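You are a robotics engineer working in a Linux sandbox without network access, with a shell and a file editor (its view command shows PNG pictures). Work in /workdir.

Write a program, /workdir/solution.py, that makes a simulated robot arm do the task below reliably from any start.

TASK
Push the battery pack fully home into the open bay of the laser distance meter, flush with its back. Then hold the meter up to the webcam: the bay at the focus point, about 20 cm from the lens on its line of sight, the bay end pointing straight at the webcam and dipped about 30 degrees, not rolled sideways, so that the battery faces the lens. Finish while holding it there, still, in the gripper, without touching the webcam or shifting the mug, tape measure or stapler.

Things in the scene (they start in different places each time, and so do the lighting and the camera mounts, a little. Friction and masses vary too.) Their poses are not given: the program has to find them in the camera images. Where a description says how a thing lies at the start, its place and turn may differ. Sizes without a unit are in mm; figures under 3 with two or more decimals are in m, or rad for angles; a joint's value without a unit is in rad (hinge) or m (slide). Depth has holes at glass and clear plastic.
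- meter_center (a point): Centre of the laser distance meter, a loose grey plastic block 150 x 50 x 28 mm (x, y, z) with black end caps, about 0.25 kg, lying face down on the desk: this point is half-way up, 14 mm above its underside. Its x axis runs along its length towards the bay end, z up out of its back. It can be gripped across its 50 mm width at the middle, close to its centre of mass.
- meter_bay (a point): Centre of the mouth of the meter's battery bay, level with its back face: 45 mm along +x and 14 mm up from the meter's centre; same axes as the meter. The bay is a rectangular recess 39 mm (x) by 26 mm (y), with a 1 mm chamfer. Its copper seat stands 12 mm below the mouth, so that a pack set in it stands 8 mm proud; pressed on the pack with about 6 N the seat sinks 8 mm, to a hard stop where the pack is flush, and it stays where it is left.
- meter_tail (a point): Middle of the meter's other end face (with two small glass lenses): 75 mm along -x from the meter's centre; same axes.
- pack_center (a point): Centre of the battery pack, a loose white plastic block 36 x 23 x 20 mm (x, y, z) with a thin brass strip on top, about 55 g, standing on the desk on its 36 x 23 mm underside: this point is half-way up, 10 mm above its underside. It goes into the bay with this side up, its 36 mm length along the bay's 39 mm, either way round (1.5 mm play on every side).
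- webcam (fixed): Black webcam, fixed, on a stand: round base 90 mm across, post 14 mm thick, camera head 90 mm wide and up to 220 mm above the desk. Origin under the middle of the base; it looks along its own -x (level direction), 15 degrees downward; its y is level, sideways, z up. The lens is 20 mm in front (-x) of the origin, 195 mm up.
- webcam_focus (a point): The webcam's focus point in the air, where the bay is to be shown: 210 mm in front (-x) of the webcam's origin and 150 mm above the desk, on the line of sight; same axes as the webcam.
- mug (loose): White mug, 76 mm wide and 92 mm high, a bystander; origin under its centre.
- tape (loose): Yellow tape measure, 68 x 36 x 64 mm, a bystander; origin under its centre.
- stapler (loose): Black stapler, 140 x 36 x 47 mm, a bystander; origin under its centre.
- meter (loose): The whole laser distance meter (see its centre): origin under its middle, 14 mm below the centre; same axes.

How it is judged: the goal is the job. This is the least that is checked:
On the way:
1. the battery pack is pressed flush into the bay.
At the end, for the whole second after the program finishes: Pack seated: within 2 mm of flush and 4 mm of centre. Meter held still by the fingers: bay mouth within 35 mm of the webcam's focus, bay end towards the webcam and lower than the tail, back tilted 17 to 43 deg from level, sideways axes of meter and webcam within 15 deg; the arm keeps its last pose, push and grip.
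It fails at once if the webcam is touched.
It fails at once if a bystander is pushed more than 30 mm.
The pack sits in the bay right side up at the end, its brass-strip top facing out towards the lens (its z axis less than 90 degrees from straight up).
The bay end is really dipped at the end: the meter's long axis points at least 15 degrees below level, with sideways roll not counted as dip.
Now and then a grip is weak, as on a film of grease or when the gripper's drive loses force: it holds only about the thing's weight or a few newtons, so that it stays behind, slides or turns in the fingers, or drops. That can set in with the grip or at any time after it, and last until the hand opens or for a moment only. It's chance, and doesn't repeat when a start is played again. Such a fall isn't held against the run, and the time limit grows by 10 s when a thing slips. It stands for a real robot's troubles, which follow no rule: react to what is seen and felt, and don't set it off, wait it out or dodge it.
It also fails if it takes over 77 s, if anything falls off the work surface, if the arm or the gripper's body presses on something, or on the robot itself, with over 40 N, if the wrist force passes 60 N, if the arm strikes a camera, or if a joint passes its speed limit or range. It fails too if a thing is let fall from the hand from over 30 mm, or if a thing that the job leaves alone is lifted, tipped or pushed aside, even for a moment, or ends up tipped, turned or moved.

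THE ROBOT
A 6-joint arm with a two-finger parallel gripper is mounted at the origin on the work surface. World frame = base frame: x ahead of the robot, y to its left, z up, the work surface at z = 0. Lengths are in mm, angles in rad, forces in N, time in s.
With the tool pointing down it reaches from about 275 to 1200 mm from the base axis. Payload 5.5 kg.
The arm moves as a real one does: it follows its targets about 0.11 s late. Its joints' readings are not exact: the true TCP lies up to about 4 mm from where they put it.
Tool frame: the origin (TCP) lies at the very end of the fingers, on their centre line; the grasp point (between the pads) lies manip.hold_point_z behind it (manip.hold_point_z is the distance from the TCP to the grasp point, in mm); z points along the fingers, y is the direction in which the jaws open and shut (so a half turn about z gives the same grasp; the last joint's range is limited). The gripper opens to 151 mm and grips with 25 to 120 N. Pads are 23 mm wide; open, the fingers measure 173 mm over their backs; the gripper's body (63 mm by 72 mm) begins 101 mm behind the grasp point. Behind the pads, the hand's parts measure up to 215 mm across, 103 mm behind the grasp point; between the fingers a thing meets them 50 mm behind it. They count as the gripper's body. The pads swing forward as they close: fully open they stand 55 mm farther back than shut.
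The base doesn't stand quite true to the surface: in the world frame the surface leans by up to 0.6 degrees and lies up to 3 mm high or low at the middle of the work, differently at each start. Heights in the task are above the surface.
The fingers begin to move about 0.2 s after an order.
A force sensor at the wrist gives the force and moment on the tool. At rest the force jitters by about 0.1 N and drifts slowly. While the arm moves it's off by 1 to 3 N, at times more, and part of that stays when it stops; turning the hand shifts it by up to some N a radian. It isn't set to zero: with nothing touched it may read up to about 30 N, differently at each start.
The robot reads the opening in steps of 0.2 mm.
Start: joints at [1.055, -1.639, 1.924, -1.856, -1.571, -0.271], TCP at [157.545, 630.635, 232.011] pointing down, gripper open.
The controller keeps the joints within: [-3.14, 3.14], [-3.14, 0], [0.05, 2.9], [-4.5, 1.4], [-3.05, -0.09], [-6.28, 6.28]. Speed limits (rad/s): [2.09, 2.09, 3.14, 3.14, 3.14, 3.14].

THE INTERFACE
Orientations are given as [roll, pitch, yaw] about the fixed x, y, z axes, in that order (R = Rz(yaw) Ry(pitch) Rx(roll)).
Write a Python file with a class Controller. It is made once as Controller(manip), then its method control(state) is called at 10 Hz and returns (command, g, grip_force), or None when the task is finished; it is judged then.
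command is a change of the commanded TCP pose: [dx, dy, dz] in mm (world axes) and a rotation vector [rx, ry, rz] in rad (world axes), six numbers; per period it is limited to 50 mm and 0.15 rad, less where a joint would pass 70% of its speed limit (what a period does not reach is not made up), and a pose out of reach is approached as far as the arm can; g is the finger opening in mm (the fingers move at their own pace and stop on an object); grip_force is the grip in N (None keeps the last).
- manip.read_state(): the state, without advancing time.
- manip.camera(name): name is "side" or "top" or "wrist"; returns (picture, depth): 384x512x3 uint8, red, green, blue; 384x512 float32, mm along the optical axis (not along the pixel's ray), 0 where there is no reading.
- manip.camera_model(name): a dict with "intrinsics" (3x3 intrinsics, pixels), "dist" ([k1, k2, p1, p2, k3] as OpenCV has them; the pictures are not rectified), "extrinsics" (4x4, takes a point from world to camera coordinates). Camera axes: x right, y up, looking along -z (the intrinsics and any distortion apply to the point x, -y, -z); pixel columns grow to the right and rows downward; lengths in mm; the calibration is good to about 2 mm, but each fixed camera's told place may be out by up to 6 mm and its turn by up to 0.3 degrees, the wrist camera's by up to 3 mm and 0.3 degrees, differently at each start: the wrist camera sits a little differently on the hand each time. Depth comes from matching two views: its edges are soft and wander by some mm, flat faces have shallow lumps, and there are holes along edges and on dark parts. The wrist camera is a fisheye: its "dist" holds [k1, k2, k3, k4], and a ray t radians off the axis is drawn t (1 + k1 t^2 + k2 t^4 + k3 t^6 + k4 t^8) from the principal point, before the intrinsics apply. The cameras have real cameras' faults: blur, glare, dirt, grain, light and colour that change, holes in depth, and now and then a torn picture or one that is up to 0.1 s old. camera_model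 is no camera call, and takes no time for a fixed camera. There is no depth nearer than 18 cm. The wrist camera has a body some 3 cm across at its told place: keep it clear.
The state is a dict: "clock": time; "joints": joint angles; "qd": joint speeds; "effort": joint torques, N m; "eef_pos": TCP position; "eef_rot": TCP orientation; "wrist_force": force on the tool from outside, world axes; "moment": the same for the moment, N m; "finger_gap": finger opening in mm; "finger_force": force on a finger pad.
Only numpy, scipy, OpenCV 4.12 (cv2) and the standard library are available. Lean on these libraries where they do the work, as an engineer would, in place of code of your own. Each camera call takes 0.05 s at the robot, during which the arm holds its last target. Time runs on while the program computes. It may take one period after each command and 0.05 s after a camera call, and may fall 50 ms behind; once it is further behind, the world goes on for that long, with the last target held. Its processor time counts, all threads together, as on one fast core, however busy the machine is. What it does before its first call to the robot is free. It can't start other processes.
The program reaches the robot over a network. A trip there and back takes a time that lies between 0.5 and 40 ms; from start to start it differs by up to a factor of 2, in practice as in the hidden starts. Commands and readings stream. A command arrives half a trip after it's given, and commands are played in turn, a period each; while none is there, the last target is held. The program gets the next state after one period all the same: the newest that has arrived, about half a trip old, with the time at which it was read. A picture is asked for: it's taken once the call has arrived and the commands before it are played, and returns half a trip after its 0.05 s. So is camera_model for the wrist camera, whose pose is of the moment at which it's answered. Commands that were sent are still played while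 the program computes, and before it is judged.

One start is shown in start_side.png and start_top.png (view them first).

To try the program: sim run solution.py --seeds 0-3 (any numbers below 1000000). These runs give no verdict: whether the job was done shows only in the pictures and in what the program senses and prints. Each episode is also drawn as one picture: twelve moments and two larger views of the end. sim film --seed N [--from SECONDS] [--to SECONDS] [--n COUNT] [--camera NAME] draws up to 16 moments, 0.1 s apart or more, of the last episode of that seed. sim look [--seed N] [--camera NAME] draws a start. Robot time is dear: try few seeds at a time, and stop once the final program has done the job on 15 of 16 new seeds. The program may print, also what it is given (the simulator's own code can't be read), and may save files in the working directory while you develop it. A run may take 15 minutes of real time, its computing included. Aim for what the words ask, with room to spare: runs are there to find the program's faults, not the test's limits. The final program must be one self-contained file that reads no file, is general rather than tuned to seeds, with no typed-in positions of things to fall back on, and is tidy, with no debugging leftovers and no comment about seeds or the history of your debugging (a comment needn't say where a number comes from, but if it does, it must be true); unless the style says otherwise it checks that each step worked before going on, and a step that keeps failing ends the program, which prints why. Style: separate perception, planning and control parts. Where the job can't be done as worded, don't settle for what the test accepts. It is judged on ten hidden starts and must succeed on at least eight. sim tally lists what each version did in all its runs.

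View /workdir/start_side.png

View /workdir/start_top.png

```bash
cd /workdir; ls -la; sim --help; sim run --help; sim look --help; sim film --help; python3 -V; nproc
```

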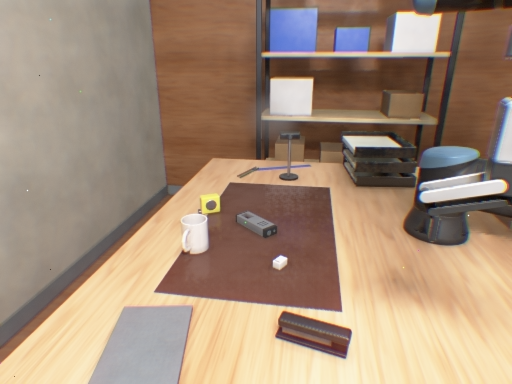

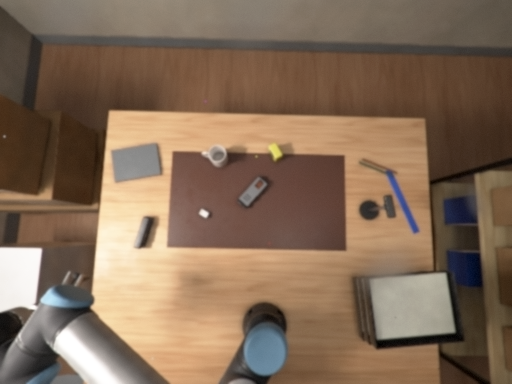

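```text
total 456
drwxr-xr-x  3 agent agent   4096 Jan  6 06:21 .
drwxr-xr-x 23 root  root    4096 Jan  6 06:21 ..
drwxr-xr-x  2 agent agent   4096 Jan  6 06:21 pics
-rw-r--r--  1 agent agent 223251 Jan  1  1970 start_side.png
-rw-r--r--  1 agent agent 226069 Jan  1  1970 start_top.png
usage: sim [-h] {run,look,film,tally} ...

positional arguments:
  {run,look,film,tally}

options:
  -h, --help            show this help message and exit
usage: sim run [-h] [--seeds SEEDS] [--film] program

positional arguments:
  program

options:
  -h, --help     show this help message and exit
  --seeds SEEDS
  --film
usage: sim look [-h] [--seed SEED] [--camera CAMERA]

options:
  -h, --help       show this help message and exit
  --seed SEED
  --camera CAMERA
usage: sim film [-h] [--seed SEED] [--from START] [--to STOP] [--n N]
                [--camera CAMERA]

options:
  -h, --help       show this help message and exit
  --seed SEED
  --from START
  --to STOP
  --n N
  --camera CAMERA
Python 3.13.15
4
```

```bash
cd /workdir; mkdir -p dev data; cat > dev/probe0.py <<'E'
import numpy as np, pickle, time, os
class Controller:
    def __init__(s, manip):
        s.m=manip
        print([a for a in dir(manip) if not a.startswith('_')], manip.hold_point_z)
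    def control(s, st):
        d={'st':st}
        for c in ('side','top','wrist'):
            d[c]=[s.m.camera(c) for _ in range(3)]; d[c+'_m']=s.m.camera_model(c)
        print(st); 
        for c in ('side','top','wrist'): print(c,d[c+'_m'])
        pickle.dump(d,open('/workdir/data/p0_%d.pkl'%time.time_ns(),'wb'))
        return None
E
sim run dev/probe0.py --seeds 0-5; ls data pics
```

```text
seed 0: ran (2.2 s, 0.05 s of it while the program computed)
  peaks (forces smoothed over 0.04 s; joint_speed as a share of its limit): {'wrist_N': 0.03, 'joint_speed': 0.0}
  printed:
    ['Unreachable', 'camera', 'camera_model', 'hold_point_z', 'read_state'] 18.0
    {'clock': 0.0, 'joints': array([ 1.0549767 , -1.6387128 ,  1.92424462, -1.85629124, -1.57079903,
           -0.27106065]), 'qd': array([ 1.02759673e-03, -5.77796400e-04, -2.08257208e-03, -6.59173430e-04,
           -1.53539037e-03, -3.54937994e-05]), 'effort': array([ 5.86505003e-02, -4.07328459e+01, -4.71265241e+01, -4.55002184e+00,
           -7.10886260e-03,  1.26715140e-02]), 'eef_pos': array([157.54464964, 630.60617832, 231.98804147]), 'eef_rot': array([-3.14158538e+00,  3.62799674e-05,  1.32603735e+00]), 'wrist_force': array([ 2.32165672,  4.32677779, -7.23871232]), 'moment': array([ 0.11189121, -0.14061773, -0.04751971]), 'finger_force': 0.0, 'finger_gap': 150.809}
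    side {'intrinsics': array([[347.368,   0.   , 255.436],
           [  0.   , 346.912, 190.284],
           [  0.   ,   0.   ,   1.   ]]), 'dist': array([-0.05131,  0.06301, -0.00028,  0.00131, -0.0217 ]), 'extrinsics': array([[-9.85815780e-01, -1.66887911e-01,  1.77672102e-02,
             5.67197918e+02],
           [ 7.54054101e-02, -3.45854914e-01,  9.35253122e-01,
            -1.39649583e+02],
           [-1.49937563e-01,  9.23327029e-01,  3.53533483e-01,
            -1.11806646e+03],
           [ 0.00000000e+00,  0.00000000e+00,  0.00000000e+00,
             1.00000000e+00]])}
    top {'intrinsics': array([[278.592     ,   0.        , 259.23333333],
           [  0.        , 278.592     , 194.87066667],
           [  0.        ,   0.        ,   1.        ]]), 'dist': array([0., 0., 0., 0., 0.]), 'extrinsics': array([[-7.31358626e-03, -9.99966317e-01, -3.72499424e-03,
             2.03930313e+01],
           [ 9.87496308e-01, -7.80889760e-03,  1.57448603e-01,
            -5.82590848e+02],
           [-1.57472388e-01, -2.52690412e-03,  9.87520158e-01,
            -1.16341161e+03],
           [ 0.00000000e+00,  0.00000000e+00,  0.00000000e+00,
             1.00000000e+00]])}
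    wrist {'intrinsics': array([[189.64,   0.  , 255.5 ],
           [  0.  , 190.08, 191.5 ],
           [  0.  ,   0.  ,   1.  ]]), 'dist': array([0.3497, 0.0012, 0.    , 0.    ]), 'extrinsics': array([[ 9.70341014e-01, -2.41738606e-01,  8.73936446e-04,
             3.07478094e+00],
           [ 2.28498022e-01,  9.16001094e-01, -3.29743309e-01,
            -5.48380329e+02],
           [ 7.89111611e-02,  3.20163150e-01,  9.44070223e-01,
            -6.73855752e+02],
           [ 0.00000000e+00,  0.00000000e+00,  0.00000000e+00,
             1.00000000e+00]])}
seed 1: ran (2.15 s, 0.06 s of it while the program computed)
  peaks (forces smoothed over 0.04 s; joint_speed as a share of its limit): {'wrist_N': 0.03, 'joint_speed': 0.0}
  printed:
    ['Unreachable', 'camera', 'camera_model', 'hold_point_z', 'read_state'] 18.0
    {'clock': 0.0, 'joints': array([ 1.05500487, -1.63868684,  1.92420502, -1.85631924, -1.57079113,
           -0.27098587]), 'qd': array([ 9.35772703e-05,  2.22011167e-04, -1.06726848e-03, -6.45367595e-04,
            2.82169807e-03,  1.42994476e-03]), 'effort': array([-4.14482579e-01, -3.99986936e+01, -4.72547018e+01, -4.57459738e+00,
            1.48147469e-02,  2.94250444e-02]), 'eef_pos': array([157.54125822, 630.64236961, 232.00158323]), 'eef_rot': array([-3.14158891e+00, -5.94249208e-06,  1.32599074e+00]), 'wrist_force': array([ 0.6069084 , -4.22141498, -1.86920546]), 'moment': array([-0.0422518 ,  0.01684092, -0.04225331]), 'finger_force': 0.0, 'finger_gap': 150.809}
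    side {'intrinsics': array([[347.368,   0.   , 255.436],
           [  0.   , 346.912, 190.284],
           [  0.   ,   0.   ,   1.   ]]), 'dist': array([-0.05131,  0.06301, -0.00028,  0.00131, -0.0217 ]), 'extrinsics': array([[-9.88908210e-01, -1.47997910e-01, -1.25368148e-02,
             5.70121901e+02],
           [ 4.13500653e-02, -3.55398886e-01,  9.33799659e-01,
            -1.14906455e+02],
           [-1.42655968e-01,  9.22923751e-01,  3.57576600e-01,
            -1.14053999e+03],
           [ 0.00000000e+00,  0.00000000e+00,  0.00000000e+00,
             1.00000000e+00]])}
    top {'intrinsics': array([[278.592     ,   0.        , 259.23333333],
           [  0.        , 278.592     , 194.87066667],
           [  0.        ,   0.        ,   1.        ]]), 'dist': array([0., 0., 0., 0., 0.]), 'extrinsics': array([[-1.99472653e-02, -9.99795376e-01, -3.36336825e-03,
             4.29843872e+01],
           [ 9.87228467e-01, -2.02281316e-02,  1.58021442e-01,
            -5.78609282e+02],
           [-1.58057142e-01, -1.68317248e-04,  9.87429953e-01,
            -1.18381915e+03],
           [ 0.00000000e+00,  0.00000000e+00,  0.00000000e+00,
             1.00000000e+00]])}
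    wrist {'intrinsics': array([[189.64,   0.  , 255.5 ],
           [  0.  , 190.08, 191.5 ],
           [  0.  ,   0.  ,   1.  ]]), 'dist': array([0.3497, 0.0012, 0.    , 0.    ]), 'extrinsics': array([[ 9.70341043e-01, -2.41738490e-01,  8.73694727e-04,
             3.07427741e+00],
           [ 2.28497814e-01,  9.16001054e-01, -3.29743564e-01,
            -5.48380562e+02],
           [ 7.89114060e-02,  3.20163351e-01,  9.44070134e-01,
            -6.73854019e+02],
           [ 0.00000000e+00,  0.00000000e+00,  0.00000000e+00,
             1.00000000e+00]])}
seed 2: ran (2.07 s)
  peaks (forces smoothed over 0.04 s; joint_speed as a share of its limit): {'wrist_N': 0.04, 'joint_speed': 0.0}
  printed:
    ['Unreachable', 'camera', 'camera_model', 'hold_point_z', 'read_state'] 18.0
    {'clock': 0.0, 'joints': array([ 1.05504298, -1.63868585,  1.92422322, -1.85629378, -1.57082196,
           -0.27096319]), 'qd': array([-0.00060302, -0.00095351,  0.00203896,  0.0002813 ,  0.00159621,
           -0.00105844]), 'effort': array([ 1.75447562e-01, -4.09818639e+01, -4.70929256e+01, -4.54416111e+00,
           -1.24149862e-03, -2.28194256e-02]), 'eef_pos': array([157.5179215 , 630.62461061, 231.98575504]), 'eef_rot': array([3.14157864e+00, 4.53219647e-05, 1.32600617e+00]), 'wrist_force': array([-0.17479521, -1.52922294, -6.23776752]), 'moment': array([ 0.04455795,  0.08952937, -0.02231457]), 'finger_force': 0.0, 'finger_gap': 150.809}
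    side {'intrinsics': array([[347.368,   0.   , 255.436],
           [  0.   , 346.912, 190.284],
           [  0.   ,   0.   ,   1.   ]]), 'dist': array([-0.05131,  0.06301, -0.00028,  0.00131, -0.0217 ]), 'extrinsics': array([[-9.84895492e-01, -1.73147499e-01,  9.02254958e-04,
             5.80121526e+02],
           [ 6.56071674e-02, -3.68353465e-01,  9.27368009e-01,
            -1.32319642e+02],
           [-1.60239102e-01,  9.13419766e-01,  3.74149384e-01,
            -1.14330623e+03],
           [ 0.00000000e+00,  0.00000000e+00,  0.00000000e+00,
             1.00000000e+00]])}
    top {'intrinsics': array([[278.592     ,   0.        , 259.23333333],
           [  0.        , 278.592     , 194.87066667],
           [  0.        ,   0.        ,   1.        ]]), 'dist': array([0., 0., 0., 0., 0.]), 'extrinsics': array([[ 1.43996995e-02, -9.99688176e-01,  2.04009689e-02,
             7.25037314e+00],
           [ 9.86446663e-01,  1.75382641e-02,  1.63142241e-01,
            -5.85360111e+02],
           [-1.63449166e-01,  1.77752684e-02,  9.86391611e-01,
            -1.18438327e+03],
           [ 0.00000000e+00,  0.00000000e+00,  0.00000000e+00,
             1.00000000e+00]])}
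    wrist {'intrinsics': array([[189.64,   0.  , 255.5 ],
           [  0.  , 190.08, 191.5 ],
           [  0.  ,   0.  ,   1.  ]]), 'dist': array([0.3497, 0.0012, 0.    , 0.    ]), 'extrinsics': array([[ 9.70341000e-01, -2.41738662e-01,  8.73846480e-04,
             3.07606746e+00],
           [ 2.28498041e-01,  9.16001071e-01, -3.29743360e-01,
            -5.48384088e+02],
           [ 7.89112743e-02,  3.20163174e-01,  9.44070205e-01,
            -6.73851609e+02],
           [ 0.00000000e+00,  0.00000000e+00,  0.00000000e+00,
             1.00000000e+00]])}
seed 3: ran (2.08 s)
  peaks (forces smoothed over 0.04 s; joint_speed as a share of its limit): {'wrist_N': 0.04, 'joint_speed': 0.0}
  printed:
    ['Unreachable', 'camera', 'camera_model', 'hold_point_z', 'read_state'] 18.0
    {'clock': 0.0, 'joints': array([ 1.05501571, -1.63869102,  1.92419509, -1.85629708, -1.57075302,
           -0.27100091]), 'qd': array([-0.00099841,  0.00104557,  0.00038053,  0.0013019 , -0.00028939,
           -0.00076337]), 'effort': array([ 5.33850841e-01, -4.10643036e+01, -4.70922283e+01, -4.50715986e+00,
            4.21798532e-02, -4.32458839e-03]), 'eef_pos': array([157.51944226, 630.64854978, 232.00817763]), 'eef_rot': array([-3.14155004e+00, -8.40108770e-06,  1.32601662e+00]), 'wrist_force': array([2.07162369, 0.0596094 , 0.32616377]), 'moment': array([-0.00160821, -0.0268719 , -0.01156957]), 'finger_force': 0.0, 'finger_gap': 150.809}
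    side {'intrinsics': array([[347.368,   0.   , 255.436],
           [  0.   , 346.912, 190.284],
           [  0.   ,   0.   ,   1.   ]]), 'dist': array([-0.05131,  0.06301, -0.00028,  0.00131, -0.0217 ]), 'extrinsics': array([[-9.86735881e-01, -1.62331190e-01, -9.41247846e-04,
             5.51157725e+02],
           [ 5.19348509e-02, -3.21170695e-01,  9.45596191e-01,
            -1.44269150e+02],
           [-1.53802057e-01,  9.33004807e-01,  3.25341295e-01,
            -1.13698860e+03],
           [ 0.00000000e+00,  0.00000000e+00,  0.00000000e+00,
             1.00000000e+00]])}
    top {'intrinsics': array([[278.592     ,   0.        , 259.23333333],
           [  0.        , 278.592     , 194.87066667],
           [  0.        ,   0.        ,   1.        ]]), 'dist': array([0., 0., 0., 0., 0.]), 'extrinsics': array([[ 2.33154366e-02, -9.99680522e-01, -9.75928841e-03,
             3.01923056e+01],
           [ 9.89669457e-01,  2.16984562e-02,  1.41716417e-01,
            -5.61785353e+02],
           [-1.41459381e-01, -1.29626498e-02,  9.89859189e-01,
            -1.19346820e+03],
           [ 0.00000000e+00,  0.00000000e+00,  0.00000000e+00,
             1.00000000e+00]])}
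    wrist {'intrinsics': array([[189.64,   0.  , 255.5 ],
           [  0.  , 190.08, 191.5 ],
           [  0.  ,   0.  ,   1.  ]]), 'dist': array([0.3497, 0.0012, 0.    , 0.    ]), 'extrinsics': array([[ 9.70341038e-01, -2.41738506e-01,  8.73996026e-04,
             3.07509359e+00],
           [ 2.28497942e-01,  9.16001093e-01, -3.29743369e-01,
            -5.48381272e+02],
           [ 7.89110879e-02,  3.20163229e-01,  9.44070202e-01,
            -6.73855090e+02],
           [ 0.00000000e+00,  0.00000000e+00,  0.00000000e+00,
             1.00000000e+00]])}
seed 4: ran (2.15 s)
  peaks (forces smoothed over 0.04 s; joint_speed as a share of its limit): {'wrist_N': 0.03, 'joint_speed': 0.0}
  printed:
    ['Unreachable', 'camera', 'camera_model', 'hold_point_z', 'read_state'] 18.0
    {'clock': 0.0, 'joints': array([ 1.05501162, -1.63868571,  1.92421544, -1.85627427, -1.57078516,
           -0.27100274]), 'qd': array([-0.0001429 ,  0.00050368, -0.00095744, -0.00058813, -0.00113912,
            0.00036313]), 'effort': array([-3.15325610e-01, -4.00597514e+01, -4.72782075e+01, -4.56716620e+00,
           -3.69340101e-02, -1.70811515e-02]), 'eef_pos': array([157.5232076 , 630.62394374, 231.98852294]), 'eef_rot': array([-3.14156804e+00,  4.69096612e-05,  1.32601436e+00]), 'wrist_force': array([-5.23285297, -0.49946841, -1.54733458]), 'moment': array([ 0.00209162,  0.16437894, -0.05031429]), 'finger_force': 0.0, 'finger_gap': 150.809}
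    side {'intrinsics': array([[347.368,   0.   , 255.436],
           [  0.   , 346.912, 190.284],
           [  0.   ,   0.   ,   1.   ]]), 'dist': array([-0.05131,  0.06301, -0.00028,  0.00131, -0.0217 ]), 'extrinsics': array([[-9.91725363e-01, -1.27803482e-01,  1.21274137e-02,
             5.47025239e+02],
           [ 5.79058970e-02, -3.61015450e-01,  9.30760309e-01,
            -1.39108750e+02],
           [-1.14576224e-01,  9.23760854e-01,  3.65428753e-01,
            -1.13665788e+03],
           [ 0.00000000e+00,  0.00000000e+00,  0.00000000e+00,
             1.00000000e+00]])}
    top {'intrinsics': array([[278.592     ,   0.        , 259.23333333],
           [  0.        , 278.592     , 194.87066667],
           [  0.        ,   0.        ,   1.        ]]), 'dist': array([0., 0., 0., 0., 0.]), 'extrinsics': array([[ 1.17843708e-02, -9.99858268e-01, -1.20238621e-02,
             3.02231468e+01],
           [ 9.86688246e-01,  9.67697772e-03,  1.62335028e-01,
            -5.83722452e+02],
           [-1.62195665e-01, -1.37768196e-02,  9.86662437e-01,
            -1.18731225e+03],
           [ 0.00000000e+00,  0.00000000e+00,  0.00000000e+00,
             1.00000000e+00]])}
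    wrist {'intrinsics': array([[189.64,   0.  , 255.5 ],
           [  0.  , 190.08, 191.5 ],
           [  0.  ,   0.  ,   1.  ]]), 'dist': array([0.3497, 0.0012, 0.    , 0.    ]), 'extrinsics': array([[ 9.70341062e-01, -2.41738413e-01,  8.73930040e-04,
             3.07316308e+00],
           [ 2.28497840e-01,  9.16001148e-01, -3.29743286e-01,
            -5.48379890e+02],
           [ 7.89110979e-02,  3.20163142e-01,  9.44070231e-01,
            -6.73853794e+02],
           [ 0.00000000e+00,  0.00000000e+00,  0.00000000e+00,
             1.00000000e+00]])}
seed 5: ran (2.15 s)
  peaks (forces smoothed over 0.04 s; joint_speed as a share of its limit): {'wrist_N': 0.04, 'joint_speed': 0.0}
  printed:
    ['Unreachable', 'camera', 'camera_model', 'hold_point_z', 'read_state'] 18.0
    {'clock': 0.0, 'joints': array([ 1.05501775, -1.63871572,  1.92420799, -1.85634015, -1.57077987,
           -0.27103828]), 'qd': array([ 0.00054549,  0.00207475, -0.00097151, -0.00186031,  0.00144649,
           -0.00031852]), 'effort': array([ 8.87937435e-02, -4.11024352e+01, -4.71241540e+01, -4.51548155e+00,
           -4.58419471e-02,  1.47841127e-02]), 'eef_pos': array([157.53179978, 630.65116447, 232.02019904]), 'eef_rot': array([-3.14159060e+00, -5.40757459e-05,  1.32605603e+00]), 'wrist_force': array([ 0.93376351, -5.06865482, -1.0114503 ]), 'moment': array([-0.30375192, -0.0983283 ,  0.20569574]), 'finger_force': 0.0, 'finger_gap': 150.809}
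    side {'intrinsics': array([[347.368,   0.   , 255.436],
           [  0.   , 346.912, 190.284],
           [  0.   ,   0.   ,   1.   ]]), 'dist': array([-0.05131,  0.06301, -0.00028,  0.00131, -0.0217 ]), 'extrinsics': array([[-9.87389492e-01, -1.56012076e-01, -2.68741956e-02,
             5.63928036e+02],
           [ 2.97782261e-02, -3.49760034e-01,  9.36365941e-01,
            -1.32245260e+02],
           [-1.55483914e-01,  9.23757626e-01,  3.49995145e-01,
            -1.13264086e+03],
           [ 0.00000000e+00,  0.00000000e+00,  0.00000000e+00,
             1.00000000e+00]])}
    top {'intrinsics': array([[278.592     ,   0.        , 259.23333333],
           [  0.        , 278.592     , 194.87066667],
           [  0.        ,   0.        ,   1.        ]]), 'dist': array([0., 0., 0., 0., 0.]), 'extrinsics': array([[-1.60840921e-02, -9.99837337e-01,  8.16098527e-03,
             2.74716254e+01],
           [ 9.88070695e-01, -1.46434969e-02,  1.53303196e-01,
            -5.71203262e+02],
           [-1.53158754e-01,  1.05293731e-02,  9.88145500e-01,
            -1.17601344e+03],
           [ 0.00000000e+00,  0.00000000e+00,  0.00000000e+00,
             1.00000000e+00]])}
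    wrist {'intrinsics': array([[189.64,   0.  , 255.5 ],
           [  0.  , 190.08, 191.5 ],
           [  0.  ,   0.  ,   1.  ]]), 'dist': array([0.3497, 0.0012, 0.    , 0.    ]), 'extrinsics': array([[ 9.70341085e-01, -2.41738321e-01,  8.73767867e-04,
             3.07639182e+00],
           [ 2.28497694e-01,  9.16001154e-01, -3.29743369e-01,
            -5.48383871e+02],
           [ 7.89112360e-02,  3.20163192e-01,  9.44070202e-01,
            -6.73852815e+02],
           [ 0.00000000e+00,  0.00000000e+00,  0.00000000e+00,
             1.00000000e+00]])}
6 run
data:
p0_1799216534743240553.pkl
p0_1799216534803355022.pkl
p0_1799216535091367051.pkl
p0_1799216535360004739.pkl
p0_1799216559452025562.pkl
p0_1799216561478754834.pkl

pics:
```

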